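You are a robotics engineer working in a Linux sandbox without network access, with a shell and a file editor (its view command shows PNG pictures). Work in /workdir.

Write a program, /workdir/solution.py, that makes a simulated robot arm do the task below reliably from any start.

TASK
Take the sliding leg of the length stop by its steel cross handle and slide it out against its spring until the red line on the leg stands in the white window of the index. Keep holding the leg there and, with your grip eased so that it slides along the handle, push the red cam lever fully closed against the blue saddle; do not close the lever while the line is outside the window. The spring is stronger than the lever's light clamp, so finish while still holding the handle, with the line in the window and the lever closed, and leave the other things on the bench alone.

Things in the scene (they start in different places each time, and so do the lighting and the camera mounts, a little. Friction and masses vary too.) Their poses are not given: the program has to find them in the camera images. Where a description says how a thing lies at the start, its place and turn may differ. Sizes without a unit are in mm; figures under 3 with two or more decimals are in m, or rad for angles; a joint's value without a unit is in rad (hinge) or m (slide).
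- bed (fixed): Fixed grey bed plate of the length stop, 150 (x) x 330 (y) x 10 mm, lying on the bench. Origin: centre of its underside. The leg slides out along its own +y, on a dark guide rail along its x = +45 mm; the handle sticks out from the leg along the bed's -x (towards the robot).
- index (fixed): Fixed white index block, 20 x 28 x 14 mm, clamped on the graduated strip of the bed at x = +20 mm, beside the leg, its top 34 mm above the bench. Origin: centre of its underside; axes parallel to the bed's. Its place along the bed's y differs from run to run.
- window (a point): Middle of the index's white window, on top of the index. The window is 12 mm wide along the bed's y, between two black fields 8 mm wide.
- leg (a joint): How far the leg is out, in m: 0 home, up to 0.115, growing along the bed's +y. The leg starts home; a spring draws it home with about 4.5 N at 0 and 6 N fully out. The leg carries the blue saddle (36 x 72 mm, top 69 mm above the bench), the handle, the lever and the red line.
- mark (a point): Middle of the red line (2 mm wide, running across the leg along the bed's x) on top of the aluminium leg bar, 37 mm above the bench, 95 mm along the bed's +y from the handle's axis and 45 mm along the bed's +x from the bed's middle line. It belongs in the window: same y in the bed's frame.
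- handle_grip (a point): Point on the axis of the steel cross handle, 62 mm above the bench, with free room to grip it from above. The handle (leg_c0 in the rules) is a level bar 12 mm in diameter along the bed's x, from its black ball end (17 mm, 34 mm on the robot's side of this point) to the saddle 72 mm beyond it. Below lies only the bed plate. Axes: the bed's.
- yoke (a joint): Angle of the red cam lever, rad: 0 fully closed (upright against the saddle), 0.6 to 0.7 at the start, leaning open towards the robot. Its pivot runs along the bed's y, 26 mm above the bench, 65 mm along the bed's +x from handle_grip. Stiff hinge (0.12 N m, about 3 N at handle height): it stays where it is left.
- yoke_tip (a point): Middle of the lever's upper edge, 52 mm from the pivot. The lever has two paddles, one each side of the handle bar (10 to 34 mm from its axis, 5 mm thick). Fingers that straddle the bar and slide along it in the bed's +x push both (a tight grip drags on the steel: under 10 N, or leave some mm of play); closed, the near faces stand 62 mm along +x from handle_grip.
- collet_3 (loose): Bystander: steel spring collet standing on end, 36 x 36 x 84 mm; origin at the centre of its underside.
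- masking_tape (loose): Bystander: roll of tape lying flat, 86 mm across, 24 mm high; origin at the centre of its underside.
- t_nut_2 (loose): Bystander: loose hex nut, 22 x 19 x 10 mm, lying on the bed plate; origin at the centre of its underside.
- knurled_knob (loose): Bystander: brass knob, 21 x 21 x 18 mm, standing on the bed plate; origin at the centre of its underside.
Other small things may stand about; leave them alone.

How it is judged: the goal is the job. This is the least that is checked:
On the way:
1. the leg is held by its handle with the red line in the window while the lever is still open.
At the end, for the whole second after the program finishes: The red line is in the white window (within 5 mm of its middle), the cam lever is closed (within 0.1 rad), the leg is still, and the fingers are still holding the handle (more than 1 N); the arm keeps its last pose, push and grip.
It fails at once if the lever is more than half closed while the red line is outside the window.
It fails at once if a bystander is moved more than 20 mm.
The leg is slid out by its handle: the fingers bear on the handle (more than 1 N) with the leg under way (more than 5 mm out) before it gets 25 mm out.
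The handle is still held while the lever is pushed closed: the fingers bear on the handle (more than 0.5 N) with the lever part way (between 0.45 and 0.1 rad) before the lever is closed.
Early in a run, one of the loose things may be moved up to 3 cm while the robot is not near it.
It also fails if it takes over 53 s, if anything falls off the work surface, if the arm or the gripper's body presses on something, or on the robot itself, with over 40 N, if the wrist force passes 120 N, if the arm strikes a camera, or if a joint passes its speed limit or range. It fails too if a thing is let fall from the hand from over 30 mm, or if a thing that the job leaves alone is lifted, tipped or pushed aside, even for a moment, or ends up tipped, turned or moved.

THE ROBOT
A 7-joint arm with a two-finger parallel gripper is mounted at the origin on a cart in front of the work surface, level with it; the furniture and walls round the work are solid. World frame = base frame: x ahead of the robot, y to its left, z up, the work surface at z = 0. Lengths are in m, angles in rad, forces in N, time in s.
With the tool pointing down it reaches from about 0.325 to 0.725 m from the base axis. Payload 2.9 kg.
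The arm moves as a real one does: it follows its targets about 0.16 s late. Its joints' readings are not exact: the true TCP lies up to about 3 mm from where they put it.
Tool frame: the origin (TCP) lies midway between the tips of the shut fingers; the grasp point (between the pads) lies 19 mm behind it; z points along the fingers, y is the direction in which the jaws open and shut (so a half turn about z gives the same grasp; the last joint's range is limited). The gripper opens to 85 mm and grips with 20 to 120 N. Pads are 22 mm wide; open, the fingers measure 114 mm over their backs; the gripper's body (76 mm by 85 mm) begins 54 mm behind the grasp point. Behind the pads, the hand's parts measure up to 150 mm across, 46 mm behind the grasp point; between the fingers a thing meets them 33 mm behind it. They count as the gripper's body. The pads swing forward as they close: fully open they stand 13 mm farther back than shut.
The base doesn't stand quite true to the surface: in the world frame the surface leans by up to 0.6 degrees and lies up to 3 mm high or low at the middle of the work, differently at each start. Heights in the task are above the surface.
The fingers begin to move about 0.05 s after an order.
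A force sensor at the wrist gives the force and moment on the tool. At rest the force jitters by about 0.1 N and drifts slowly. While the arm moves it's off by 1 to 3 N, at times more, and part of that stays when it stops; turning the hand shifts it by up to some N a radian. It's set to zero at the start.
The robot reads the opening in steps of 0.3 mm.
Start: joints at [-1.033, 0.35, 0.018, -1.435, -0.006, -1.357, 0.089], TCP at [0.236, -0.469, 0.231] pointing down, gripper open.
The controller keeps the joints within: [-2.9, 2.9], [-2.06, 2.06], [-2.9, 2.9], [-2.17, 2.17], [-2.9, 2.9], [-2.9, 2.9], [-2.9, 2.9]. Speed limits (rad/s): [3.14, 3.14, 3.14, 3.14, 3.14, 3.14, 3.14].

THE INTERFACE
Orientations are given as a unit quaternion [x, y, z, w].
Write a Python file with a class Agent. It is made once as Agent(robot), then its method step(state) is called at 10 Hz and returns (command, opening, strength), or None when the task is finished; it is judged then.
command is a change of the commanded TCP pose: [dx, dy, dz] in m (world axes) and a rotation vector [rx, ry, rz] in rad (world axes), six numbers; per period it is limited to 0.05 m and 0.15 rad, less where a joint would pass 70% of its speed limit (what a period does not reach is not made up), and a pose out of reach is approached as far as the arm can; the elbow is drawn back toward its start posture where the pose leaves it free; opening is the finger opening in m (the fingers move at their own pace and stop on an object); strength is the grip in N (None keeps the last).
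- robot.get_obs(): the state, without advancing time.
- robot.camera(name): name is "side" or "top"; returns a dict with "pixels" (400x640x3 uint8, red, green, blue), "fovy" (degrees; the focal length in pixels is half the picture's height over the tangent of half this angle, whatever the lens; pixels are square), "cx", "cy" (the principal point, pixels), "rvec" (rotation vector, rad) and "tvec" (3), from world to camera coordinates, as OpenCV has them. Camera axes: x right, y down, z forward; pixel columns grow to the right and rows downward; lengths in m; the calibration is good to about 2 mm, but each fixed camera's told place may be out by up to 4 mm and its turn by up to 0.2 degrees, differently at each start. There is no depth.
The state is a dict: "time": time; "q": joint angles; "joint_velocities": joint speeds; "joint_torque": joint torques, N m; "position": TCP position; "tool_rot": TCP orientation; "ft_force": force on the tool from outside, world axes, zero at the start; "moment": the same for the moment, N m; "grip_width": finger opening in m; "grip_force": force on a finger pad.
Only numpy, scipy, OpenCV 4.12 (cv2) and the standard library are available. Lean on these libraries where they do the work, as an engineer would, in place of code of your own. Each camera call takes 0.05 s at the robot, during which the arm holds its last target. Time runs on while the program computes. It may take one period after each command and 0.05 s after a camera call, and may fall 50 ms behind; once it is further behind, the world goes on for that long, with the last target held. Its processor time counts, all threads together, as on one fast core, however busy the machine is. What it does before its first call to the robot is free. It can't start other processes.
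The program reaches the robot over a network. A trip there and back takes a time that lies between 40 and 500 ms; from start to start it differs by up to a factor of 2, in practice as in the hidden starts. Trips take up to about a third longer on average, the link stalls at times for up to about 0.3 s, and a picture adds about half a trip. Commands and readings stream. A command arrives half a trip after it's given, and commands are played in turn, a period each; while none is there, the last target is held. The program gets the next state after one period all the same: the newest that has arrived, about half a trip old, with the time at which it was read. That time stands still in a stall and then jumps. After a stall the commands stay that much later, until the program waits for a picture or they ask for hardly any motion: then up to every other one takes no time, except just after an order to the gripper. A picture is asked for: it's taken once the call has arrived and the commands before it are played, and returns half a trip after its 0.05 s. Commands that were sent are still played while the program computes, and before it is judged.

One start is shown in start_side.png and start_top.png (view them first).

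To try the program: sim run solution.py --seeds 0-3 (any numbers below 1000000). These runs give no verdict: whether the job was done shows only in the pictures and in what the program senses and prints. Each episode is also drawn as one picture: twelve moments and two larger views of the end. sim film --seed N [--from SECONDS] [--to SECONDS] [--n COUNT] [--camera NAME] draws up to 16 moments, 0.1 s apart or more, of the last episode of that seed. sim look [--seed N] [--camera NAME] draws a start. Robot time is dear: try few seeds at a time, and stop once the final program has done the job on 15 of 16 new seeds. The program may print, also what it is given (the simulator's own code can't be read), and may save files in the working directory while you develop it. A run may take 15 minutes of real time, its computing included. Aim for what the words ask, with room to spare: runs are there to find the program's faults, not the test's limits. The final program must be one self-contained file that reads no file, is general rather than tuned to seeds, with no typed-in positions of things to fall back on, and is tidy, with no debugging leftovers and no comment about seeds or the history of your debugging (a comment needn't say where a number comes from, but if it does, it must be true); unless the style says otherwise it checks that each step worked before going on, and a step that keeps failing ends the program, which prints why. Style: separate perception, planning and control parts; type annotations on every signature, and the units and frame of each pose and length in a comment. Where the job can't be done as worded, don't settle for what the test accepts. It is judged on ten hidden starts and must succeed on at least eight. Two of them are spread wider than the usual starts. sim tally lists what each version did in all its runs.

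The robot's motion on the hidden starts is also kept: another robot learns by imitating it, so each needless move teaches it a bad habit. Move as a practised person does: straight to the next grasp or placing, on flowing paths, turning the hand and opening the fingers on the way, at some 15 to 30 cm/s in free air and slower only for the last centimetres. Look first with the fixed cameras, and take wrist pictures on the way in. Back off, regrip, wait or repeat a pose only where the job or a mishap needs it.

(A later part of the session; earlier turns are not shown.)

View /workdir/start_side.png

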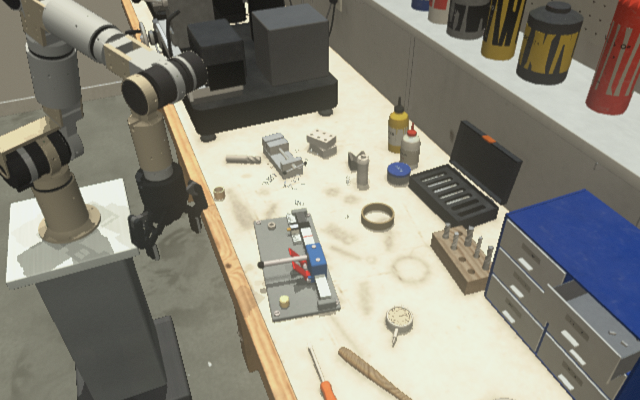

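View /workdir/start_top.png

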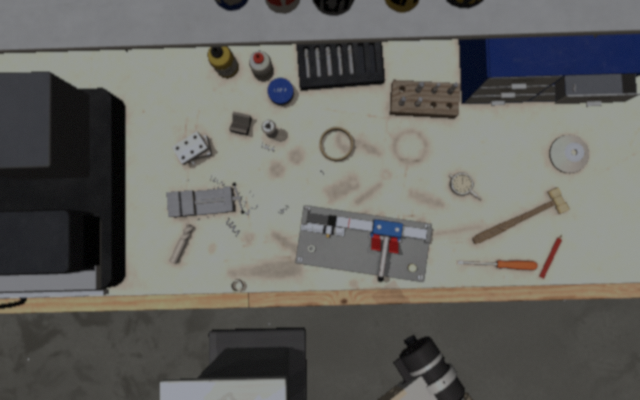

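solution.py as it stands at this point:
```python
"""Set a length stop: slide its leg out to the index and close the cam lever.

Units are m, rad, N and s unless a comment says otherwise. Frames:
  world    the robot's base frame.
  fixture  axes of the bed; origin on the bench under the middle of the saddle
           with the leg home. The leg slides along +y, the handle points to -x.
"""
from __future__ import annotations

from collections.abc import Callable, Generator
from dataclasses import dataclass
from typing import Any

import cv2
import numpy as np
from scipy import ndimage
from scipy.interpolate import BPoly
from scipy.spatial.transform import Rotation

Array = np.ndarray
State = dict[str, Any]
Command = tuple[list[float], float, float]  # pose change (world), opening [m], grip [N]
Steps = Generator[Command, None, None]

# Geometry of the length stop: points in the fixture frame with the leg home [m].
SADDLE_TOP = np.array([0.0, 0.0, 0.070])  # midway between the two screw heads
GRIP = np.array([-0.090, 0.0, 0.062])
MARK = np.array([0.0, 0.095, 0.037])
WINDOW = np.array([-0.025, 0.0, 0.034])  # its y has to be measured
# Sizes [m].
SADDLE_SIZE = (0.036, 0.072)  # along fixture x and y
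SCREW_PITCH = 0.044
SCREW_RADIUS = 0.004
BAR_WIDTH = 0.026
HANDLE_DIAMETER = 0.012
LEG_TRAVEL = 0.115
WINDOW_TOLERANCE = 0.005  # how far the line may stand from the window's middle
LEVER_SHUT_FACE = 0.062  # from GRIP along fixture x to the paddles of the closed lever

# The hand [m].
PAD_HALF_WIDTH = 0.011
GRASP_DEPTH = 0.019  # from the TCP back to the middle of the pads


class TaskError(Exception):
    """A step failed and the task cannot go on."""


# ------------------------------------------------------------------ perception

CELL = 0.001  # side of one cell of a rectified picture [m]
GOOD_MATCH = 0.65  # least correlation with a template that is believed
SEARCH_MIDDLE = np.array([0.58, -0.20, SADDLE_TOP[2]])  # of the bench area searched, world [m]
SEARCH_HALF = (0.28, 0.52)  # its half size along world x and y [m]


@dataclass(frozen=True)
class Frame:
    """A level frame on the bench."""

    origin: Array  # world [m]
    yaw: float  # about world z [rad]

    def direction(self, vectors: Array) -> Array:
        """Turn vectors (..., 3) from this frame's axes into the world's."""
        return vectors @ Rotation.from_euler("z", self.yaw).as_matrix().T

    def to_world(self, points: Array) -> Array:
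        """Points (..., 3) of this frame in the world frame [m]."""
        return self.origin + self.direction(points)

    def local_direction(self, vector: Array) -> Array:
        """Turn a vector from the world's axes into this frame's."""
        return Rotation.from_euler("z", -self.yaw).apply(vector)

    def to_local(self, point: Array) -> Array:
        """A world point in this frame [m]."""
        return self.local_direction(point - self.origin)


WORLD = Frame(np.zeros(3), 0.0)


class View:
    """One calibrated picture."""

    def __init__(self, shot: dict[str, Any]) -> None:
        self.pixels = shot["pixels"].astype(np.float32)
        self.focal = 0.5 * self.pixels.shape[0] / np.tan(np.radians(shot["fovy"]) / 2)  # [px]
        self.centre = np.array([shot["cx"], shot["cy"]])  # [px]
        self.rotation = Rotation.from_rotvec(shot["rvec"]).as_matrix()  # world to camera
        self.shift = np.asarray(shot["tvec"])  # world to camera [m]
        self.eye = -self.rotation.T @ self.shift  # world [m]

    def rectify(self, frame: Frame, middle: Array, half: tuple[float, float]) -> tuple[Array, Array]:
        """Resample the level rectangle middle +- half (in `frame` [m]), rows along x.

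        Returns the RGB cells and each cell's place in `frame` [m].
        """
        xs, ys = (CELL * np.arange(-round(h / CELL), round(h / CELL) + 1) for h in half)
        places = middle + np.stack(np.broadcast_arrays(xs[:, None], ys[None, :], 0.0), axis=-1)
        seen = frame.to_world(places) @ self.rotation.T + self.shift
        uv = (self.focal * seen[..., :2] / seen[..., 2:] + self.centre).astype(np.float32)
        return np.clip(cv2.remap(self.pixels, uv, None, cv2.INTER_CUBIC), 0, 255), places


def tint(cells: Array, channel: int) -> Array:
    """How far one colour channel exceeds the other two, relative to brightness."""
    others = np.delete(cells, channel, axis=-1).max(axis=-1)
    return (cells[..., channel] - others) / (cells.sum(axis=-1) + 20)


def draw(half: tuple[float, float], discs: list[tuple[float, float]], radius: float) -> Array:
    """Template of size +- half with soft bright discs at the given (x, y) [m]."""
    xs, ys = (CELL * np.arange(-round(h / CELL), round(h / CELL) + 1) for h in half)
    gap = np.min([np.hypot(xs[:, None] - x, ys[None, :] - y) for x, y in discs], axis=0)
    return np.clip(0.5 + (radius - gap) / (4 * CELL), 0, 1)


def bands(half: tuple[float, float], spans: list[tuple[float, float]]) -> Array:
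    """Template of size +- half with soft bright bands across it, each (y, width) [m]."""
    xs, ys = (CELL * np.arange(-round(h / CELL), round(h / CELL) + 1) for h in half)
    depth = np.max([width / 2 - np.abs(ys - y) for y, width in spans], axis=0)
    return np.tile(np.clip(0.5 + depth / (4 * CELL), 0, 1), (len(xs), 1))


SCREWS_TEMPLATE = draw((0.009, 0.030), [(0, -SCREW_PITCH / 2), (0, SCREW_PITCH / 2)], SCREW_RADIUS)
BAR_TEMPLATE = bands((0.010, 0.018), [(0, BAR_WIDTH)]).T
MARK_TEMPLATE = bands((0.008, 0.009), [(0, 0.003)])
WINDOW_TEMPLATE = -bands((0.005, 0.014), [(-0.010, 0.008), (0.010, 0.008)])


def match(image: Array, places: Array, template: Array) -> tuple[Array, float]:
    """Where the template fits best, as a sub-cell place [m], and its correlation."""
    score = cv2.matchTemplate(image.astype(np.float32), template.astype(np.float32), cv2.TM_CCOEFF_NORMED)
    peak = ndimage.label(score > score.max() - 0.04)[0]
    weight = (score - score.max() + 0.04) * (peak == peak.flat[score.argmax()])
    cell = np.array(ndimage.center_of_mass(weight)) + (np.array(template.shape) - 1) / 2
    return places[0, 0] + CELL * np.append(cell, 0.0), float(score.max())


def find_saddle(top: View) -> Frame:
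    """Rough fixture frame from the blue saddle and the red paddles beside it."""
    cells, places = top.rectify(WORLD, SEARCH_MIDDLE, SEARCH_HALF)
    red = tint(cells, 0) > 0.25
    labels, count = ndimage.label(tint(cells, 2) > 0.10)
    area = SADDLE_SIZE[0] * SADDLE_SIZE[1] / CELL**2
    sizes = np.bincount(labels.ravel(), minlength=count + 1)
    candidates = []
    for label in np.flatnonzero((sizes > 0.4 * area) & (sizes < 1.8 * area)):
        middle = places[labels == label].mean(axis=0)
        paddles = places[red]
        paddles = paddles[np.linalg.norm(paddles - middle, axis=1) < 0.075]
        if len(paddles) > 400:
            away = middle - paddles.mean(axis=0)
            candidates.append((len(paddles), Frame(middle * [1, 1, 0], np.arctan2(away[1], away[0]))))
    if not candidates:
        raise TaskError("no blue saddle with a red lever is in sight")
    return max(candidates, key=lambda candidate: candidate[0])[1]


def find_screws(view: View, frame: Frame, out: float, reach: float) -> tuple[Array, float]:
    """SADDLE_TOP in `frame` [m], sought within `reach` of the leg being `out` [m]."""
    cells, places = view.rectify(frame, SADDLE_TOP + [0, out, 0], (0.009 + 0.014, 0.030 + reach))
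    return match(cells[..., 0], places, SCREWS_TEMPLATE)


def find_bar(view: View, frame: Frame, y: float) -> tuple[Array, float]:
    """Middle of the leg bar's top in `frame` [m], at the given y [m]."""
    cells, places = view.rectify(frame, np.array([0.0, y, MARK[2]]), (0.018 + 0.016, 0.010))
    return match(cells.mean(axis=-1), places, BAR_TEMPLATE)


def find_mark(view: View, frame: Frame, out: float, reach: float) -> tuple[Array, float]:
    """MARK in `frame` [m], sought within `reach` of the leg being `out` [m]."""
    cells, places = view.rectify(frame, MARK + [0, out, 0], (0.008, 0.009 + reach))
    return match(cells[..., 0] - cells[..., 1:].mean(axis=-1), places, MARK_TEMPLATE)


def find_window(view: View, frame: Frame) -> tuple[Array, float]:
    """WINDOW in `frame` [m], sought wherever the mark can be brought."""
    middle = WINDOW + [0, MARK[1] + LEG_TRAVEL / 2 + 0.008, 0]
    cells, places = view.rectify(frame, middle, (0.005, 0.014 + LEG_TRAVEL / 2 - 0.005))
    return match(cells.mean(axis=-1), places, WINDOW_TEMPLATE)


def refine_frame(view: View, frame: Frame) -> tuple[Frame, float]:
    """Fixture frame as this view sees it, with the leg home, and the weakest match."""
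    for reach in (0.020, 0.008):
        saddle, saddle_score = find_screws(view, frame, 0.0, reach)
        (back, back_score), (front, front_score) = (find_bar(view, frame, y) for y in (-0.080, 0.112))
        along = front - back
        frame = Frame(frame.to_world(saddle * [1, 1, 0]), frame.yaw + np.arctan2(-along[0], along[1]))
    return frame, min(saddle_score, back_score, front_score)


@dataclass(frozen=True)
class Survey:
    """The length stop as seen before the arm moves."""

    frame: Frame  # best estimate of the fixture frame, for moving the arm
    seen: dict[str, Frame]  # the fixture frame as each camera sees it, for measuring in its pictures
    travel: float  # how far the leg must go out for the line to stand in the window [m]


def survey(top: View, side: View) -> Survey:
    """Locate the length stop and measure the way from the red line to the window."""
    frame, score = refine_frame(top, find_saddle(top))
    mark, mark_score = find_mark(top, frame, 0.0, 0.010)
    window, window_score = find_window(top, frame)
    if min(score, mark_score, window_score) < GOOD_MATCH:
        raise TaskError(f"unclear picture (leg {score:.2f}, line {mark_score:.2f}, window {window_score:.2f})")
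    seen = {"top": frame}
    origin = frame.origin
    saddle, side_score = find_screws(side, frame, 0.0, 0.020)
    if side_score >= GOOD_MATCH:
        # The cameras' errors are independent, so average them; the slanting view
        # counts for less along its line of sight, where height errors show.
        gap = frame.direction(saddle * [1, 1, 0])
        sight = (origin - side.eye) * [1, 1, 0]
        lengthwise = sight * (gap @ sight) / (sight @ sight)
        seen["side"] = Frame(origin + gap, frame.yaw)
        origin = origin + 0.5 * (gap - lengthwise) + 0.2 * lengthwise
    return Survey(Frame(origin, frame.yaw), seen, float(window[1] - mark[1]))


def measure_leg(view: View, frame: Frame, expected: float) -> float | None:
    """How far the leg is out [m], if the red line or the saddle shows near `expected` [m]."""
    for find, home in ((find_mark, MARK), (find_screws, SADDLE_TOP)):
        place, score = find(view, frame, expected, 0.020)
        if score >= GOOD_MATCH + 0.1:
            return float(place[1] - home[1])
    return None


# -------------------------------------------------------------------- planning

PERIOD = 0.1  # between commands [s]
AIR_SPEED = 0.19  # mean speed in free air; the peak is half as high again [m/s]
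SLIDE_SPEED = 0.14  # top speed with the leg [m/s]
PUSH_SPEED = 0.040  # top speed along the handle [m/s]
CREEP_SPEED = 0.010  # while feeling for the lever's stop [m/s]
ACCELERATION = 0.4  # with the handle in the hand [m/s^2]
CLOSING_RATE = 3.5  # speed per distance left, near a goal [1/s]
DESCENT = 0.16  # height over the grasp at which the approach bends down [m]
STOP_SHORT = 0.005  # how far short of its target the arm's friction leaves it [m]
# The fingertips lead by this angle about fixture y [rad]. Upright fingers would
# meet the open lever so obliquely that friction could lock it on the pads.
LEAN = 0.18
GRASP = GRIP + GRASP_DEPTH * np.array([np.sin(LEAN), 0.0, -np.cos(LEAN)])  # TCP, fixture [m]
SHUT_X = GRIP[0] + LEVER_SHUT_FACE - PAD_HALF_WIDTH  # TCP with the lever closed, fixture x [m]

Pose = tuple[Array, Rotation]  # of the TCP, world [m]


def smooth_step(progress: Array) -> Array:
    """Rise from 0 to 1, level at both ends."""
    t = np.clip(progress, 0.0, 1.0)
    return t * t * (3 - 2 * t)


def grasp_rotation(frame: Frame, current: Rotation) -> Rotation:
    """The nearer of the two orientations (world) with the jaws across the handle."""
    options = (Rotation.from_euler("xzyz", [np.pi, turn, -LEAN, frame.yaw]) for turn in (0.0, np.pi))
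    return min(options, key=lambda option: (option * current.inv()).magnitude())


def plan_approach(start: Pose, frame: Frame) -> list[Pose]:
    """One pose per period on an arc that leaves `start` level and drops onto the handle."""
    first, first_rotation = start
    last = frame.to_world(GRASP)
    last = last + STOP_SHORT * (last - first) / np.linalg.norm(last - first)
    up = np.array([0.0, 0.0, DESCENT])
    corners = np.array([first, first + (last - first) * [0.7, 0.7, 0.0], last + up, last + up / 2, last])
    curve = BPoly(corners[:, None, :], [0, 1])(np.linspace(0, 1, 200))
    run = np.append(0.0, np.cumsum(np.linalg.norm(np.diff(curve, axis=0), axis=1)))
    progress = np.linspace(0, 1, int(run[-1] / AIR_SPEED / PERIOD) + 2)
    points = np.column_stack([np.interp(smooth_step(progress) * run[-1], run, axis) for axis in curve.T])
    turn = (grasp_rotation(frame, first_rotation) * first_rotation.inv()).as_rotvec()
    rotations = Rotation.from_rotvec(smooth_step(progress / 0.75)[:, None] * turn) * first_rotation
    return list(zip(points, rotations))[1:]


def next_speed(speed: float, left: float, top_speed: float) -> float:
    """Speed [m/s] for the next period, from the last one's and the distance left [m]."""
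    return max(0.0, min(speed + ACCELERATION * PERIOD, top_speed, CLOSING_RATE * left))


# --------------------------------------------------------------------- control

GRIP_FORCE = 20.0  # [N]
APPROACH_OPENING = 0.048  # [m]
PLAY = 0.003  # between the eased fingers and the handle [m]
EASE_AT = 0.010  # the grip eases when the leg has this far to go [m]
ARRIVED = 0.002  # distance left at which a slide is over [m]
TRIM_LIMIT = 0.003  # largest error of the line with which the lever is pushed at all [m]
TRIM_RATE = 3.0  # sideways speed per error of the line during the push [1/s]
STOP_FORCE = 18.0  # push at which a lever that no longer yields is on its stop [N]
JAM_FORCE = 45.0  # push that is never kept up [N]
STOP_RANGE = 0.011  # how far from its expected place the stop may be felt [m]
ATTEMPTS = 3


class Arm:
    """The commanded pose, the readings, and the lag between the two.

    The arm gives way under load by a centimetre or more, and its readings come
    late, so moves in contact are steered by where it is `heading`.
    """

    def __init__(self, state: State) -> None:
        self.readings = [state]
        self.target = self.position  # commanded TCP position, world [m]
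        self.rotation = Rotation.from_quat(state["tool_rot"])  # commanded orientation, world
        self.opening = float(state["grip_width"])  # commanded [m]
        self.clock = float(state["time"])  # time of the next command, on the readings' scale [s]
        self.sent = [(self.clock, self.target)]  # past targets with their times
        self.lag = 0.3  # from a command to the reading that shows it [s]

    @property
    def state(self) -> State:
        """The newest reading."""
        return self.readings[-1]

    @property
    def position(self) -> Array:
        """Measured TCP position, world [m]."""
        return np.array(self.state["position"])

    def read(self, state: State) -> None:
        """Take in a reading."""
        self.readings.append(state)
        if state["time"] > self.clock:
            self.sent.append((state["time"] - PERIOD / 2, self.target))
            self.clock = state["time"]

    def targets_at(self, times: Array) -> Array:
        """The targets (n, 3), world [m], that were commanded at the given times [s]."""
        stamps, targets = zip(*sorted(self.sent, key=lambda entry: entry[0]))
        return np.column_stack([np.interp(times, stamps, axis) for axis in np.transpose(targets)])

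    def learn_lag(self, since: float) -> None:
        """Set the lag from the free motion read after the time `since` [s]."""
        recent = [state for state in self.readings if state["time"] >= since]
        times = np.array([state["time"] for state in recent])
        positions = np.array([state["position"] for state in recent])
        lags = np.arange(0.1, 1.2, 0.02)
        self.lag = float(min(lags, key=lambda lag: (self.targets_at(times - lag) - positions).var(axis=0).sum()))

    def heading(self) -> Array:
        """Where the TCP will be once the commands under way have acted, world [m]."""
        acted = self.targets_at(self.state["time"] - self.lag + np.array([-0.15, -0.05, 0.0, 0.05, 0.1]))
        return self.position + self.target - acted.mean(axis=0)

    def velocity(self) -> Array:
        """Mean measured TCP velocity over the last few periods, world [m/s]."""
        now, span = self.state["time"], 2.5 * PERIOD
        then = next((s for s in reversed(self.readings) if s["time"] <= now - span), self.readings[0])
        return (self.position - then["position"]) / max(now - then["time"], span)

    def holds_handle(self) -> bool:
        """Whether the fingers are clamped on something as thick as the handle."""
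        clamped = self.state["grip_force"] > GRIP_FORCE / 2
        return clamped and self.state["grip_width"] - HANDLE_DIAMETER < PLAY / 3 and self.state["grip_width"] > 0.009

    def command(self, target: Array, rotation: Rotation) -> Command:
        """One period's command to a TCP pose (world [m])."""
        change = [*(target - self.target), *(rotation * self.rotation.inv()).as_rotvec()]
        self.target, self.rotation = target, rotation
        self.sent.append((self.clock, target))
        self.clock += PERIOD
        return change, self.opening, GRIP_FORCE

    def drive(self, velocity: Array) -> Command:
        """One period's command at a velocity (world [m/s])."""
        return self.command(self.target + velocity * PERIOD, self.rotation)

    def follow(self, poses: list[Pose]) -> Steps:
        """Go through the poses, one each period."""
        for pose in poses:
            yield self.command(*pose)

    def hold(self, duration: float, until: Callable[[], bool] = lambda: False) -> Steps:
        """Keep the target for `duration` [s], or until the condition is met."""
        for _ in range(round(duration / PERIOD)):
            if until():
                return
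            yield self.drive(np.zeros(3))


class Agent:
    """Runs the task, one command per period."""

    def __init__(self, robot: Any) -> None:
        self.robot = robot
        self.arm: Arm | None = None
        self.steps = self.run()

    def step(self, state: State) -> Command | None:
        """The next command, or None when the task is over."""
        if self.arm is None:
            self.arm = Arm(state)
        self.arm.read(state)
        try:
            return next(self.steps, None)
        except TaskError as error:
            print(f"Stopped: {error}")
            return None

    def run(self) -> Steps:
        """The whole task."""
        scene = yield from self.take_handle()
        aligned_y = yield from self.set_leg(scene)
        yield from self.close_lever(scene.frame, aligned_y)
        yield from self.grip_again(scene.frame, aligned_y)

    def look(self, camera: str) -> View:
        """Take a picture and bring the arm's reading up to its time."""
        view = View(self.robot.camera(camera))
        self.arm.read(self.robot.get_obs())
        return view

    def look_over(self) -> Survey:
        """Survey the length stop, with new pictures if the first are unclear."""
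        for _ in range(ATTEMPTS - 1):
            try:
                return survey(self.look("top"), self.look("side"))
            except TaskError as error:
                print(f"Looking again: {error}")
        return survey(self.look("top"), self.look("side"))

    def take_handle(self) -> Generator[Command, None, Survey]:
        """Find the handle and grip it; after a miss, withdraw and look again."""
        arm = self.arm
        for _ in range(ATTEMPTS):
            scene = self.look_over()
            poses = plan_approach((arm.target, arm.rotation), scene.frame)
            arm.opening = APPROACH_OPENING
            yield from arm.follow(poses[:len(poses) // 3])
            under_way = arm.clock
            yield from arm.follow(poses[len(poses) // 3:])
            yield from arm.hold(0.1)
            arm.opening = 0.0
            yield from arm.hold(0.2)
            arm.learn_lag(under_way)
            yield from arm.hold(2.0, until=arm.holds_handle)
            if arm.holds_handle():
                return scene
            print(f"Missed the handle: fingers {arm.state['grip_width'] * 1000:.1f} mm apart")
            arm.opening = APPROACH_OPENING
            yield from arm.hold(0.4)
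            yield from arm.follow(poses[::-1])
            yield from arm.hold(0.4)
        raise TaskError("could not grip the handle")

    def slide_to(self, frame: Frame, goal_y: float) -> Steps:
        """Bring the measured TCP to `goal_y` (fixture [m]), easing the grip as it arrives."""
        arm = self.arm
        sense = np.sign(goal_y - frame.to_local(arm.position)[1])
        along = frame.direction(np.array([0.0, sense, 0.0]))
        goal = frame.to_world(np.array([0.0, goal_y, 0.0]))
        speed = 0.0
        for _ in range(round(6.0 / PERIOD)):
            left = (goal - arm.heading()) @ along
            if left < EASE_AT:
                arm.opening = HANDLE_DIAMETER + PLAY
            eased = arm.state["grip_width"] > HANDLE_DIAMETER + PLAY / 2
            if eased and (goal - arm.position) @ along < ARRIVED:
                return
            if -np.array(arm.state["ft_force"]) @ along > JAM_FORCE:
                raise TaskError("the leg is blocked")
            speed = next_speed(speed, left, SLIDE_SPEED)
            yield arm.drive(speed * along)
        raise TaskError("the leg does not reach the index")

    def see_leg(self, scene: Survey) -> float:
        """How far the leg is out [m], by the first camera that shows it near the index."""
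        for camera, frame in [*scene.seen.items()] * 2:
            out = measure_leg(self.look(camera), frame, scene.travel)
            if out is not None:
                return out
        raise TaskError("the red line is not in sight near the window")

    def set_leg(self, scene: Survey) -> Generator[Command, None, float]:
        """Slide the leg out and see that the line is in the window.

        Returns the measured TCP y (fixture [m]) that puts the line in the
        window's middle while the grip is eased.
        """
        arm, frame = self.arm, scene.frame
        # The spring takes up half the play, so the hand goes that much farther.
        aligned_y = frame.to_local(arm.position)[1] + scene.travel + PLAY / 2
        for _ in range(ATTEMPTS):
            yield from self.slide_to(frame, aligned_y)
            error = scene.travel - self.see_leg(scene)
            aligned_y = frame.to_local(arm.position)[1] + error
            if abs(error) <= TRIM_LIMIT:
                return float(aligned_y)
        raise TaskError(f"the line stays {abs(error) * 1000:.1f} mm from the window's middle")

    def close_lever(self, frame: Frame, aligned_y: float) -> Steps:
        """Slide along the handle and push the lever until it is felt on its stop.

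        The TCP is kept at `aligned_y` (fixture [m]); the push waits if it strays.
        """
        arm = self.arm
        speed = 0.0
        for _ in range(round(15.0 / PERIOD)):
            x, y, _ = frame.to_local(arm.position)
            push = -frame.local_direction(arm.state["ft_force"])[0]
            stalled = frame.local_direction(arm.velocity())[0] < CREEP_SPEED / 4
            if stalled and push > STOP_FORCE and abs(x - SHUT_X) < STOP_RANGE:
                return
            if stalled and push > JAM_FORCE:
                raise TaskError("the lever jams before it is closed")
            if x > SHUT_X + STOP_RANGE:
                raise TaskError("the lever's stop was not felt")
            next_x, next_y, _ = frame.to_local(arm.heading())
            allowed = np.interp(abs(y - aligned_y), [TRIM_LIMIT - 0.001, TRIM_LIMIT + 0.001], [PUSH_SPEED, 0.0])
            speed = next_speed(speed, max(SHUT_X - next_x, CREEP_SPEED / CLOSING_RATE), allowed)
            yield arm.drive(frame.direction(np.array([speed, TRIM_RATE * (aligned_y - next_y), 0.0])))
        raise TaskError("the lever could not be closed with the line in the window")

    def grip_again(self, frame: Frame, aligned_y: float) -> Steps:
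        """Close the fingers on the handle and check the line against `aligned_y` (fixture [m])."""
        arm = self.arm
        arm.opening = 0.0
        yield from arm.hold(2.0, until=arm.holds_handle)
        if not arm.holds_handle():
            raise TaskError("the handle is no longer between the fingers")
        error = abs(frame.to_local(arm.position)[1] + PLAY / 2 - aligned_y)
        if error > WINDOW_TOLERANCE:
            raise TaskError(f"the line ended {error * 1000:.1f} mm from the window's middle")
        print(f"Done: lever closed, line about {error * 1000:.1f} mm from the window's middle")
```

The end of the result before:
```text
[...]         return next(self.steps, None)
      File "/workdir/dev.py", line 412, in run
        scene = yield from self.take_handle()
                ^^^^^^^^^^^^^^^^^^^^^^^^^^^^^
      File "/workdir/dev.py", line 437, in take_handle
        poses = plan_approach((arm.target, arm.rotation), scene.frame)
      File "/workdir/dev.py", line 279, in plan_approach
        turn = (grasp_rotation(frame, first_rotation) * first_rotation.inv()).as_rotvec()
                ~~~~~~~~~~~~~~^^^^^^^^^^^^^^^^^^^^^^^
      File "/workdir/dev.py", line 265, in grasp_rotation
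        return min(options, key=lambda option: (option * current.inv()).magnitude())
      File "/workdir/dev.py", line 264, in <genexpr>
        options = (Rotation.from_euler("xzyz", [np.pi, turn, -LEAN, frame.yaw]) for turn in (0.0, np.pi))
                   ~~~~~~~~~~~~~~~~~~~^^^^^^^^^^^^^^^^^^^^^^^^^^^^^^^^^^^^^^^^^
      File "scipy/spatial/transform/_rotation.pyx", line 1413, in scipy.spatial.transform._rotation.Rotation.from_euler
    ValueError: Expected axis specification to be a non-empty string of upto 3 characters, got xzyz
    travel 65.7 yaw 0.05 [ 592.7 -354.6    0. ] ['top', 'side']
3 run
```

```bash
cd /workdir; python3 - <<'E'
s=open('solution.py').read()
s=s.replace('''    options = (Rotation.from_euler("xzyz", [np.pi, turn, -LEAN, frame.yaw]) for turn in (0.0, np.pi))
''','''    lean = Rotation.from_euler("yz", [-LEAN, frame.yaw])
    options = (lean * Rotation.from_euler(axis, np.pi) for axis in "xy")
''')
open('solution.py','w').write(s)
E
cat > mock.py <<'E'
from solution import *
import pickle,glob
d=pickle.load(open(sorted(glob.glob('data/s*'))[0],'rb'))
P=[np.array([.238,-.468,.231])]*4;t=0;w=.085
def st(): return dict(time=t,position=P[-3],tool_rot=[.852,-.5235,0,0],grip_width=max(w,.0113),grip_force=25*(w==0),ft_force=np.zeros(3))
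class R:
    camera=lambda s,n:d[n]
    get_obs=lambda s:st()
a=Agent(R());a.see_leg=lambda sc:sc.travel
while (c:=a.step(st())): P.append(P[-1]+c[0][:3]);w=c[1];t+=.1
print(t,a.arm.lag,a.arm.rotation.apply([0,0,1]),np.round(np.linalg.norm(np.diff(P,axis=0),axis=1)*1e4))
E
python3 mock.py && cat solution.py wrap.py > dev.py && sim run dev.py --seeds 2-3 | tee out.txt; for f in $(grep -o '/workdir/data/r[0-9]*' out.txt | tail -2); do tail -n +22 $f.log; echo; done
```

```text
Stopped: the lever's stop was not felt
6.999999999999991 0.30000000000000004 [ 0.17116167 -0.05249069 -0.98384369] [  0.   0.   0.  23.  67. 106. 142. 173. 200. 223. 242. 256. 266. 273.
 275. 272. 266. 255. 241. 223. 200. 173. 142. 106.  67.  23.   0.   0.
   0.  40.  80. 120. 140. 140. 140. 102.  66.  39.  25.  19.  15.  11.
   8.   6.   4.  40.  40.  40.  40.  40.  40.  40.  40.  40.  30.  20.
  12.  10.  10.  10.  10.  10.  10.  10.  10.  10.  10.  10.  10.  10.
  10.  10.  10.]
seed 2: ran (9.6 s, 0.12 s of it while the program computed)
  peaks (forces smoothed over 0.04 s; joint_speed as a share of its limit): {'wrist_N': 34.11, 'joint_speed': 0.15}
  printed:
    travel 83.8 yaw -0.25 [ 629.6 -365.3    0. ] ['top', 'side']
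    t 5.3 lag 0.32 leg err -0.9
    push y err -2.1..-0.1 stop x 0.5 z 40.0
    Done: lever closed, line about 0.5 mm from the window's middle
    /workdir/data/r21464251 7.89 [ 65.9 102.2  -2.4] [48.1 80.8 -3.4] F[-27.9  -6.4  17.7] 0.0 11.3 28.4 r[-0.8  1.5 -1.2]
    final side [(2.3, 0.81), (1.5, 0.85)]
seed 3: ran (9.4 s, 0.15 s of it while the program computed)
  peaks (forces smoothed over 0.04 s; joint_speed as a share of its limit): {'wrist_N': 24.84, 'joint_speed': 0.21}
  printed:
    travel 65.7 yaw 0.05 [ 592.7 -354.6    0. ] ['top', 'side']
    t 4.7 lag 0.32 leg err -2.0
    push y err -2.5..-0.4 stop x 2.6 z 43.9
    Done: lever closed, line about 1.2 mm from the window's middle
    /workdir/data/r21464254 7.62 [72.5 90.  -2.7] [50.2 68.7  0.5] F[-19.5  -8.    8.3] 0.0 12.8 11.8 r[-0.6  0.7 -1.5]
    final side [(8.9, 0.2), (-1.2, 0.86)]
seed 2 drawn, picture: /workdir/pics/film_15_2.png
seed 3 drawn, picture: /workdir/pics/film_15_3.png
2 run
2.55 [3.5 2.6 6.4] [ 4.8  1.3 56.4] F[-0.5 -0.3  0.2] 48.0 48.1 0.0 r[ 0.1 -0.7  0. ]
2.64 [ 3.5  2.6 -0.2] [ 6.2  2.4 40.6] F[ 0.1 -0.4 -0.5] 48.0 48.1 0.0 r[ 0.1 -0.7  0.1]
2.74 [ 3.5  2.6 -2.4] [ 6.6  2.7 26.1] F[ 0.5  0.7 -0.6] 48.0 48.1 0.0 r[ 0.  -0.7  0.1]
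2.85 [ 3.5  2.6 -2.4] [ 4.8  0.8 13.6] F[-0.6  0.  -0.6] 48.0 48.1 0.0 r[-0.1 -0.5 -0. ]
2.95 [ 3.5  2.6 -2.4] [ 3.5 -1.   6.4] F[-0.1 -0.5 -0.3] 0.0 48.1 0.0 r[-0.2 -0.4 -0.1]
3.05 [ 3.5  2.6 -2.4] [ 2.7 -1.5  2.8] F[ 0.  -0.5 -0.1] 0.0 48.1 0.0 r[-0.1 -0.4 -0.2]
3.15 [ 3.5  2.6 -2.4] [ 2.3 -1.8  1.5] F[ 0.3 -0.2  0. ] 0.0 35.9 0.0 r[-0.1 -0.4 -0.3]
3.25 [ 3.5  2.6 -2.4] [ 1.8 -1.9  0.8] F[ 0.1 -0.3  0.1] 0.0 21.1 0.0 r[-0.1 -0.3 -0.3]
3.34 [ 3.5  6.6 -2.4] [ 1.6 -3.8  0.8] F[ 1.7 -1.   2.2] 0.0 11.3 24.7 r[-0.2 -0.5 -0.3]
3.45 [ 3.5 14.6 -2.4] [ 1.6 -3.8  0.7] F[ 0.7 -1.3  4.2] 0.0 11.3 25.1 r[-0.1 -0.5 -0.3]
3.55 [ 3.5 26.6 -2.4] [ 1.6 -3.7  0.8] F[ 2.4 -1.4  3.9] 0.0 11.3 25.0 r[-0.2 -0.5 -0.4]
3.65 [ 3.5 40.6 -2.4] [ 1.6 -3.8  0.8] F[ 5.9 -4.  -1. ] 0.0 11.3 24.5 r[-0.4 -0.5 -0.6]
3.75 [ 3.5 54.6 -2.4] [ 1.5 -1.7  0.6] F[ 3.3 -7.4 10.2] 0.0 11.3 25.7 r[-0.9 -0.5 -0.7]
3.85 [ 3.5 68.6 -2.4] [1.5 8.1 0.7] F[ 0.8 -6.1 13.7] 0.0 11.3 26.1 r[-1.  -0.4 -0.7]
3.95 [ 3.5 78.3 -2.4] [ 1.4 20.7  0.8] F[ 0.2 -6.  14.1] 0.0 11.3 26.2 r[-1.  -0.4 -0.7]
4.05 [ 3.5 84.7 -2.4] [ 1.4 34.1  0.9] F[-0.2 -6.6 14.3] 0.0 11.3 26.3 r[-1.  -0.3 -0.7]
4.15 [ 3.5 89.  -2.4] [ 1.3 46.8  1. ] F[-3.2 -6.3 15.8] 0.0 11.3 26.4 r[-1.  -0.3 -0.7]
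4.25 [ 3.5 92.2 -2.4] [ 1.2 56.7  1. ] F[-2.4 -5.9 16.1] 15.0 11.3 26.4 r[-1.  -0.3 -0.7]
4.35 [ 3.5 94.5 -2.4] [ 1.2 63.8  1.1] F[-2.6 -6.1 16. ] 15.0 11.3 26.5 r[-1.  -0.3 -0.7]
4.45 [ 3.5 95.8 -2.4] [ 1.  70.  -0.5] F[ 1.8 -5.8  3.3] 15.0 15.1 3.2 r[-0.9 -0.2 -0.7]
4.55 [ 3.5 96.8 -2.4] [ 0.9 73.6 -1. ] F[ 1.  -6.1  6.2] 15.0 15.1 3.2 r[-0.9 -0.2 -0.7]
4.65 [ 3.5 97.4 -2.4] [ 0.8 76.  -1.3] F[ 1.3 -6.4  6.2] 15.0 15.1 3.2 r[-0.9 -0.2 -0.7]
4.73 [ 3.5 98.  -2.4] [ 0.7 77.4 -1.4] F[ 1.5 -6.2  6.2] 15.0 15.1 3.2 r[-0.9 -0.2 -0.7]
4.73 [ 3.5 98.3 -2.4] [ 0.7 77.4 -1.4] F[ 1.5 -6.2  6.2] 15.0 15.1 3.2 r[-0.9 -0.2 -0.7]
4.96 [ 3.5 98.6 -2.4] [ 0.7 79.4 -1.3] F[ 1.4 -6.3  5.1] 15.0 15.1 3.1 r[-0.9 -0.2 -0.7]
5.05 [ 7.5 98.8 -2.4] [ 0.8 79.7 -1.3] F[ 1.7 -6.4  4.8] 15.0 15.1 3.2 r[-0.9 -0.2 -0.7]
5.40 [11.5 98.9 -2.4] [ 0.7 81.2 -1.2] F[ 3.2 -6.3  3.1] 15.0 15.1 3.1 r[-0.9 -0.2 -0.8]
5.50 [15.5 98.9 -2.4] [ 0.7 81.6 -1.2] F[ 1.9 -6.5  1.7] 15.0 15.1 3.1 r[-0.9 -0.2 -0.8]
5.60 [19.5 98.9 -2.4] [ 0.8 81.7 -1.3] F[-3.2 -5.6  3. ] 15.0 15.1 3.0 r[-0.8  0.1 -0.8]
5.70 [23.5 98.9 -2.4] [ 2.2 81.6 -2. ] F[-5.3 -5.6  2.3] 15.0 15.1 2.7 r[-0.8  0.4 -0.8]
5.80 [27.5 99.  -2.4] [ 5.2 81.6 -2.6] F[-5.8 -5.7  1.1] 15.0 15.1 2.8 r[-0.8  0.5 -1. ]
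5.90 [31.5 99.  -2.4] [ 8.7 81.7 -2.9] F[-5.9 -5.8  0.7] 15.0 15.1 2.7 r[-0.7  0.5 -1. ]
6.01 [35.5 99.  -2.4] [12.9 81.7 -3.1] F[-6.  -5.5  0.2] 15.0 15.1 2.7 r[-0.7  0.6 -1.1]
6.10 [39.5 99.1 -2.4] [16.5 81.7 -3.1] F[-6.  -5.3  0.1] 15.0 15.1 2.7 r[-0.7  0.6 -1.1]
6.20 [43.5 99.1 -2.4] [20.4 81.6 -3.2] F[-5.6 -5.2  0.1] 15.0 15.1 2.7 r[-0.7  0.6 -1.2]
6.30 [47.5 99.4 -2.4] [22.  80.9 -3.4] F[-13.7  -5.9   6.2] 15.0 15.1 6.2 r[-0.7  0.9 -1.1]
6.40 [51.5 99.6 -2.4] [26.2 80.7 -3.5] F[-12.1  -5.8   4.4] 15.0 15.1 5.3 r[-0.6  0.8 -1.1]
6.50 [54.2 99.9 -2.4] [30.5 80.4 -3.4] F[-10.8  -5.9   3.5] 15.0 15.1 4.7 r[-0.7  0.8 -1.2]
6.60 [ 55.8 100.3  -2.4] [34.7 80.  -3.3] F[-10.   -6.    2.9] 15.0 15.1 4.4 r[-0.7  0.7 -1.2]
6.70 [ 56.9 100.7  -2.4] [38.4 79.7 -3.2] F[-9.1 -5.4  2.4] 15.0 15.1 4.2 r[-0.7  0.7 -1.2]
6.80 [ 57.9 101.   -2.4] [41.1 79.7 -3.3] F[-8.7 -5.5  2.5] 15.0 15.1 4.2 r[-0.8  0.7 -1.3]
6.90 [ 58.9 101.4  -2.4] [42.9 79.7 -3.3] F[-9.7 -6.3  2.9] 15.0 15.1 4.4 r[-0.8  0.7 -1.3]
6.99 [ 59.9 101.7  -2.4] [43.8 80.  -3.4] F[-11.4  -6.4   4.4] 15.0 15.1 5.2 r[-0.8  0.8 -1.2]
7.10 [ 60.9 101.9  -2.4] [44.2 80.3 -3.4] F[-13.9  -6.5   6.1] 15.0 15.1 6.2 r[-0.8  0.9 -1.2]
7.20 [ 61.9 102.   -2.4] [45.1 80.8 -3.5] F[-14.4  -6.5   6.5] 15.0 15.1 6.5 r[-0.8  1.  -1.2]
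7.29 [ 62.9 102.1  -2.4] [46.1 81.1 -3.4] F[-14.7  -6.6   7.1] 15.0 15.1 6.7 r[-0.8  0.9 -1.2]
7.40 [ 63.9 102.1  -2.4] [47.6 81.5 -3.2] F[-13.9  -6.3   6.7] 15.0 15.1 6.6 r[-0.8  0.9 -1.2]
7.50 [ 64.9 102.1  -2.4] [47.8 81.6 -3.2] F[-17.5  -6.2   9.7] 15.0 15.1 8.4 r[-0.8  1.  -1.2]
7.60 [ 65.9 102.2  -2.4] [47.9 81.7 -3.3] F[-20.5  -6.   12.1] 15.0 15.1 10.0 r[-0.8  1.1 -1.2]
7.70 [ 65.9 102.2  -2.4] [48.1 81.6 -3.3] F[-23.6  -5.6  14.2] 0.0 15.1 11.5 r[-0.8  1.3 -1.2]
7.80 [ 65.9 102.2  -2.4] [48.2 81.5 -3.3] F[-26.6  -5.7  16.7] 0.0 15.1 13.0 r[-0.8  1.4 -1.2]
7.89 [ 65.9 102.2  -2.4] [48.1 80.8 -3.4] F[-27.9  -6.4  17.7] 0.0 11.3 28.4 r[-0.8  1.5 -1.2]

2.48 [ 4.   1.4 -2.7] [ 3.7 -0.3 32.5] F[-0.2 -0.3  0.2] 48.0 48.1 0.0 r[-0.2 -0.8  0.4]
2.58 [ 4.   1.4 -2.7] [ 3.1 -1.2 19.8] F[-0.5 -0.3 -0.3] 48.0 48.1 0.0 r[-0.2 -0.7  0.2]
2.67 [ 4.   1.4 -2.7] [ 1.9 -2.  10.9] F[-0.4 -0.1 -0.7] 0.0 48.1 0.0 r[-0.2 -0.6  0.1]
2.77 [ 4.   1.4 -2.7] [ 1.5 -2.1  6.2] F[-0.1 -0.4  0.2] 0.0 48.1 0.0 r[-0.1 -0.6 -0.1]
2.88 [ 4.   1.4 -2.7] [ 1.2 -2.2  4.3] F[-0.2 -0.6  0.3] 0.0 37.1 0.0 r[-0.1 -0.6 -0.2]
2.98 [ 4.   1.4 -2.7] [ 0.8 -1.9  3.2] F[-0.2 -0.7  0.4] 0.0 22.3 0.6 r[-0.  -0.6 -0.3]
3.08 [ 4.   5.4 -2.7] [1.3 3.2 2.6] F[-8.  12.   8.9] 0.0 11.3 23.1 r[ 0.5 -0.4 -0.3]
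3.17 [ 4.  13.4 -2.7] [1.3 3.2 2.7] F[-5.1 10.2  9.1] 0.0 11.3 23.0 r[ 0.5 -0.4 -0.3]
3.27 [ 4.  25.4 -2.7] [1.2 3.2 2.7] F[-3.5  6.5  8.9] 0.0 11.3 23.0 r[ 0.4 -0.4 -0.3]
3.38 [ 4.  39.4 -2.7] [1.2 3.3 2.6] F[-4.8  2.2 17.8] 0.0 11.3 23.9 r[ 0.1 -0.5 -0.3]
3.48 [ 4.  53.4 -2.7] [1.2 3.3 2.7] F[ 4.5 -4.8  7.8] 0.0 11.3 22.7 r[-0.4 -0.9 -0.6]
3.58 [ 4.  63.8 -2.7] [ 1.2 10.1  2.7] F[ 4.4 -5.5  9.7] 0.0 11.3 22.9 r[-0.8 -0.9 -0.5]
3.67 [ 4.  70.4 -2.7] [ 1.2 23.3  2.7] F[ 4.2 -6.2  8.1] 0.0 11.3 22.7 r[-0.8 -0.9 -0.5]
3.77 [ 4.  74.8 -2.7] [ 1.2 35.9  2.8] F[ 4.1 -6.   8.7] 0.0 11.3 22.7 r[-0.8 -0.9 -0.5]
3.88 [ 4.  77.8 -2.7] [ 1.2 46.3  2.9] F[ 3.5 -5.7  8.2] 15.0 11.3 22.8 r[-0.8 -0.9 -0.5]
3.98 [ 4.  80.  -2.7] [ 1.2 53.6  2.8] F[ 3.9 -6.1  8.7] 15.0 11.3 22.7 r[-0.8 -0.9 -0.5]
4.08 [ 4.  81.5 -2.7] [ 0.3 59.1  1.8] F[ 4.1 -6.1  4. ] 15.0 14.8 3.0 r[-0.7 -0.8 -0.5]
4.17 [ 4.  82.6 -2.7] [ 0.2 62.4  1.8] F[ 4.5 -5.9  4.2] 15.0 15.1 3.0 r[-0.8 -0.8 -0.6]
4.28 [ 4.  83.3 -2.7] [ 0.2 65.   1.8] F[ 4.6 -6.   4.3] 15.0 15.1 3.0 r[-0.7 -0.8 -0.6]
4.38 [ 4.  83.7 -2.7] [ 0.1 66.6  1.8] F[ 4.2 -6.3  4.3] 15.0 15.1 3.0 r[-0.8 -0.8 -0.6]
4.47 [ 4.  84.1 -2.7] [ 0.1 67.8  1.8] F[ 4.1 -6.   4.5] 15.0 15.1 3.0 r[-0.8 -0.8 -0.6]
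4.58 [ 8.  84.6 -2.7] [ 0.1 68.7  1.8] F[ 4.1 -6.1  4.4] 15.0 15.1 3.0 r[-0.8 -0.8 -0.6]
4.82 [12.  84.9 -2.7] [ 0.1 69.7  1.8] F[ 4.2 -6.   4.2] 15.0 15.1 3.0 r[-0.7 -0.8 -0.7]
4.92 [16.  85.1 -2.7] [ 0.1 70.   1.8] F[ 4.1 -6.   3.6] 15.0 15.1 3.0 r[-0.8 -0.7 -0.6]
5.02 [20.  85.3 -2.7] [ 0.2 70.   1.9] F[ 2.3 -4.8 -1.8] 15.0 15.1 2.4 r[-0.8 -0.6 -0.8]
5.12 [23.9 85.7 -2.7] [ 0.3 69.3  1.8] F[-2.9 -6.   2.2] 15.0 15.1 2.8 r[-0.8 -0.3 -1. ]
5.22 [27.9 86.1 -2.7] [ 1.6 69.4  1.3] F[-5.8 -5.9  1.6] 15.0 15.1 2.8 r[-0.6 -0.1 -1.1]
5.32 [31.9 86.4 -2.7] [ 4.7 69.4  0.9] F[-6.  -6.3  1.2] 15.0 15.1 2.9 r[-0.6  0.  -1.2]
5.41 [35.9 86.7 -2.7] [ 8.  69.5  0.7] F[-6.3 -6.3  0.8] 15.0 15.1 3.0 r[-0.6  0.  -1.3]
5.51 [39.9 86.9 -2.7] [11.9 69.9  0.6] F[-6.3 -6.3  0.1] 15.0 15.1 3.0 r[-0.5  0.  -1.3]
5.62 [43.9 87.  -2.7] [16.3 70.4  0.5] F[-6.1 -6.1  0.4] 15.0 15.1 3.0 r[-0.5  0.  -1.3]
5.72 [47.9 87.1 -2.7] [20.2 70.7  0.5] F[-8.  -5.5  2.3] 15.0 15.1 4.5 r[-0.5  0.  -1.3]
5.81 [51.9 87.5 -2.7] [20.7 69.8  0.3] F[-16.1  -5.2   8.2] 15.0 15.1 7.2 r[-0.5  0.4 -1.4]
5.92 [54.9 88.1 -2.7] [24.8 68.9  0.3] F[-13.8  -5.8   4.7] 15.0 15.1 5.9 r[-0.5  0.3 -1.5]
6.02 [58.2 88.5 -2.7] [29.4 69.   0.4] F[-11.7  -6.1   3.8] 15.0 15.1 5.2 r[-0.5  0.3 -1.5]
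6.12 [60.3 88.7 -2.7] [33.7 69.6  0.4] F[-10.5  -6.2   3.5] 15.0 15.1 4.8 r[-0.5  0.2 -1.5]
6.22 [61.5 88.8 -2.7] [37.3 70.1  0.3] F[-10.6  -6.2   3.2] 15.0 15.1 4.6 r[-0.5  0.2 -1.4]
6.32 [62.5 88.9 -2.7] [40.5 70.5  0.4] F[-9.8 -6.   2.8] 15.0 15.1 4.5 r[-0.5  0.2 -1.4]
6.42 [63.5 88.9 -2.7] [42.9 70.9  0.4] F[-9.4 -6.   2.6] 15.0 15.1 4.4 r[-0.5  0.2 -1.4]
6.52 [64.5 89.  -2.7] [44.4 71.   0.4] F[-9.7 -6.2  2.7] 15.0 15.1 4.3 r[-0.5  0.2 -1.4]
6.62 [65.5 89.1 -2.7] [45.3 71.   0.3] F[-10.7  -5.5   4.1] 15.0 15.1 4.8 r[-0.5  0.2 -1.4]
6.72 [66.5 89.1 -2.7] [45.9 71.   0.3] F[-11.5  -5.1   4.5] 15.0 15.1 5.2 r[-0.5  0.3 -1.4]
6.82 [67.5 89.2 -2.7] [46.9 71.   0.3] F[-11.5  -5.4   4.6] 15.0 15.1 5.2 r[-0.5  0.3 -1.4]
6.92 [68.5 89.3 -2.7] [47.9 70.9  0.4] F[-11.3  -5.3   4.8] 15.0 15.1 5.3 r[-0.6  0.3 -1.4]
7.02 [69.5 89.4 -2.7] [49.  70.8  0.5] F[-11.3  -5.5   5.2] 15.0 15.1 5.3 r[-0.6  0.3 -1.4]
7.12 [70.5 89.5 -2.7] [49.9 70.8  0.6] F[-12.4  -5.6   6. ] 15.0 15.1 5.9 r[-0.6  0.3 -1.3]
7.22 [71.5 89.7 -2.7] [50.  70.4  0.6] F[-14.   -5.6   7.2] 15.0 15.1 6.8 r[-0.6  0.4 -1.4]
7.32 [72.5 90.  -2.7] [50.1 70.   0.6] F[-16.2  -5.4   8.6] 15.0 15.1 7.8 r[-0.6  0.4 -1.4]
7.42 [72.5 90.  -2.7] [50.2 69.6  0.6] F[-18.1  -5.4   9.9] 0.0 15.1 8.7 r[-0.6  0.5 -1.5]
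7.52 [72.5 90.  -2.7] [50.3 69.2  0.6] F[-19.2  -5.5  10.6] 0.0 15.1 9.4 r[-0.6  0.6 -1.5]
7.62 [72.5 90.  -2.7] [50.2 68.7  0.5] F[-19.5  -8.    8.3] 0.0 12.8 11.8 r[-0.6  0.7 -1.5]
```

```bash
cd /workdir; python3 - <<'E'
s=open('solution.py').read()
s=s.replace("GRASP_DEPTH = 0.019  # from the TCP back to the middle of the pads","GRASP_DEPTH = 0.016  # from the TCP back to where the handle lies between the pads")
s=s.replace('''        clamped = self.state["grip_force"] > GRIP_FORCE / 2
        return clamped and self.state["grip_width"] - HANDLE_DIAMETER < PLAY / 3 and self.state["grip_width"] > 0.009
''','''        clamped = self.state["grip_force"] > 0.75 * GRIP_FORCE
        return clamped and abs(self.state["grip_width"] - HANDLE_DIAMETER) < 0.002
''')
open('solution.py','w').write(s)
E
cat > ends.py <<'E'
from solution import *
import pickle,re,sys
ims=[]
for n in re.findall(r'/workdir/data/r\d+',open('out.txt').read()):
    pics,o,yaw,tr=pickle.load(open(n+'.pkl','rb'));v=View(pics['side']);f=Frame(o,yaw)
    pr=lambda p:(lambda q:v.focal*q[:2]/q[2]+v.centre)(v.rotation@f.to_world(np.array(p))+v.shift)
    c=pr([-.03,tr+.02,.05]);K=6;im=cv2.getRectSubPix(pics['side']['pixels'],(70,80),tuple(map(float,c)));im=cv2.resize(im,None,fx=K,fy=K,interpolation=cv2.INTER_CUBIC)
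    for a,col in((0,(0,255,0)),(.2,(255,255,0))):
        p=(pr([-.025-.052*np.sin(a),tr-.034,.026+.052*np.cos(a)])-c+[35,40])*K;cv2.circle(im,tuple(map(int,p)),3,col,-1)
    ims.append(im)
while len(ims)%4: ims.append(ims[0]*0)
cv2.imwrite('a.png',np.vstack([np.hstack(ims[i:i+4]) for i in range(0,len(ims),4)])[...,::-1])
E
cat solution.py wrap.py > dev.py && sim run dev.py --seeds 100-107 | grep -v 'drawn\|printed' | tee out.txt; python3 ends.py
```

View /workdir/a.png

```text
seed 100: ran (9.94 s, 0.12 s of it while the program computed)
  peaks (forces smoothed over 0.04 s; joint_speed as a share of its limit): {'wrist_N': 31.44, 'joint_speed': 0.4}
    travel 75.2 yaw -0.28 [ 561.  -419.1    0. ] ['top', 'side']
    t 4.5 lag 0.32 leg err 3.6
    t 5.3 lag 0.32 leg err 2.3
    push y err -2.0..2.1 stop x 3.4 z 41.0
    Done: lever closed, line about 0.9 mm from the window's middle
    /workdir/data/r21469230 8.22 [67.9 97.1 -3. ] [51.6 79.1 -5.3] F[-25.7  -5.6  16.7] 0.0 11.3 29.0 r[-0.9  1.5 -0.6]
    final side [(-4.0, 0.83), (-2.2, 0.87)]
seed 101: ran (9.98 s, 0.17 s of it while the program computed)
  peaks (forces smoothed over 0.04 s; joint_speed as a share of its limit): {'wrist_N': 26.59, 'joint_speed': 0.28}
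    travel 95.5 yaw 0.06 [ 551.4 -377.8    0. ] ['top', 'side']
    t 5.0 lag 0.36 leg err -0.6
    push y err -3.0..0.1 stop x 2.4 z 41.7
    Done: lever closed, line about 1.1 mm from the window's middle
    /workdir/data/r21469207 8.13 [ 76.5 113.8  -3.1] [50.6 95.2 -4.6] F[-21.8  -7.    9.8] 0.0 11.3 27.1 r[-0.9  1.4 -1.5]
    final side [(-19.0, 0.23), (-1.5, 0.86)]
seed 102: ran (10.03 s, 0.16 s of it while the program computed)
  peaks (forces smoothed over 0.04 s; joint_speed as a share of its limit): {'wrist_N': 33.26, 'joint_speed': 0.28}
    travel 67.9 yaw -0.12 [ 541.2 -384.9    0. ] ['top', 'side']
    t 4.9 lag 0.36 leg err -1.0
    push y err -2.2..0.2 stop x 0.2 z 43.8
    Done: lever closed, line about 2.7 mm from the window's middle
    /workdir/data/r21469202 7.97 [71.1 88.2 -3.1] [48.7 64.6 -2.6] F[-26.   -6.3  14. ] 0.0 11.3 28.2 r[-1.   1.2 -1.4]
    final side [(-3.9, 0.83), (-3.3, 0.89)]
seed 103: ran (10.83 s, 0.16 s of it while the program computed)
  peaks (forces smoothed over 0.04 s; joint_speed as a share of its limit): {'wrist_N': 25.74, 'joint_speed': 0.38}
    travel 45.6 yaw 0.21 [ 588.8 -428.2    0. ] ['top', 'side']
    t 5.1 lag 0.54 leg err 2.0
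    push y err -3.0..2.2 stop x 2.6 z 44.9
    Done: lever closed, line about 2.3 mm from the window's middle
    /workdir/data/r21469220 8.82 [79.2 51.8 -2.8] [50.8 33.4 -1.4] F[-23.3  -4.8   9. ] 0.0 11.3 26.9 r[-0.8  1.  -1.3]
    final side [(-1.2, 0.23), (-2.8, 0.7)]
seed 104: ran (10.15 s, 0.17 s of it while the program computed)
  peaks (forces smoothed over 0.04 s; joint_speed as a share of its limit): {'wrist_N': 30.32, 'joint_speed': 0.18}
    travel 84.9 yaw -0.23 [ 575.8 -328.     0. ] ['top', 'side']
    t 5.2 lag 0.36 leg err -1.3
    push y err -1.4..-0.3 stop x 5.9 z 46.6
    Done: lever closed, line about 1.0 mm from the window's middle
    /workdir/data/r21470980 8.27 [ 67.3 103.   -2.6] [54.2 85.4  0.2] F[-24.1  -5.5  16.9] 0.0 11.3 28.7 r[-1.   0.9 -0.5]
    final side [(-0.6, 0.82), (-1.0, 0.85)]
seed 105: ran (8.76 s, 0.1 s of it while the program computed)
  peaks (forces smoothed over 0.04 s; joint_speed as a share of its limit): {'wrist_N': 24.37, 'joint_speed': 0.2}
    travel 52.3 yaw -0.01 [ 600.2 -420.9    0. ] ['top', 'side']
    t 4.5 lag 0.34 leg err -1.0
    push y err -2.2..1.3 stop x -1.9 z 41.2
    Done: lever closed, line about 1.6 mm from the window's middle
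    /workdir/data/r21471076 7.00 [63.9 56.1 -2.7] [46.3 44.7 -5.1] F[-21.5  -5.5  11.3] 0.0 11.3 27.4 r[-0.4  1.4 -0.7]
    final side [(18.8, 0.34), (-2.6, 0.89)]
seed 106: ran (3.38 s, 0.37 s of it while the program computed)
  peaks (forces smoothed over 0.04 s; joint_speed as a share of its limit): {'wrist_N': 0.86, 'joint_speed': 0.01}
    Looking again: unclear picture (leg 0.47, line 0.92, window 0.96)
    Looking again: unclear picture (leg 0.46, line 0.92, window 0.96)
    Stopped: unclear picture (leg 0.46, line 0.93, window 0.96)
seed 107: ran (10.41 s, 0.13 s of it while the program computed)
  peaks (forces smoothed over 0.04 s; joint_speed as a share of its limit): {'wrist_N': 26.18, 'joint_speed': 0.39}
    travel 44.2 yaw 0.14 [ 539.3 -362.9    0. ] ['top', 'side']
    t 4.3 lag 0.34 leg err 5.2
    t 5.5 lag 0.34 leg err 2.3
    push y err -2.1..2.1 stop x 3.7 z 44.5
    Done: lever closed, line about 1.2 mm from the window's middle
    /workdir/data/r21471329 8.58 [69.8 56.4 -3.1] [51.9 43.4 -1.7] F[-21.4  -5.8  11.2] 0.0 11.3 27.9 r[-0.4  0.9 -0.8]
    final side [(16.1, 0.16), (-1.8, 0.9)]
8 run
```

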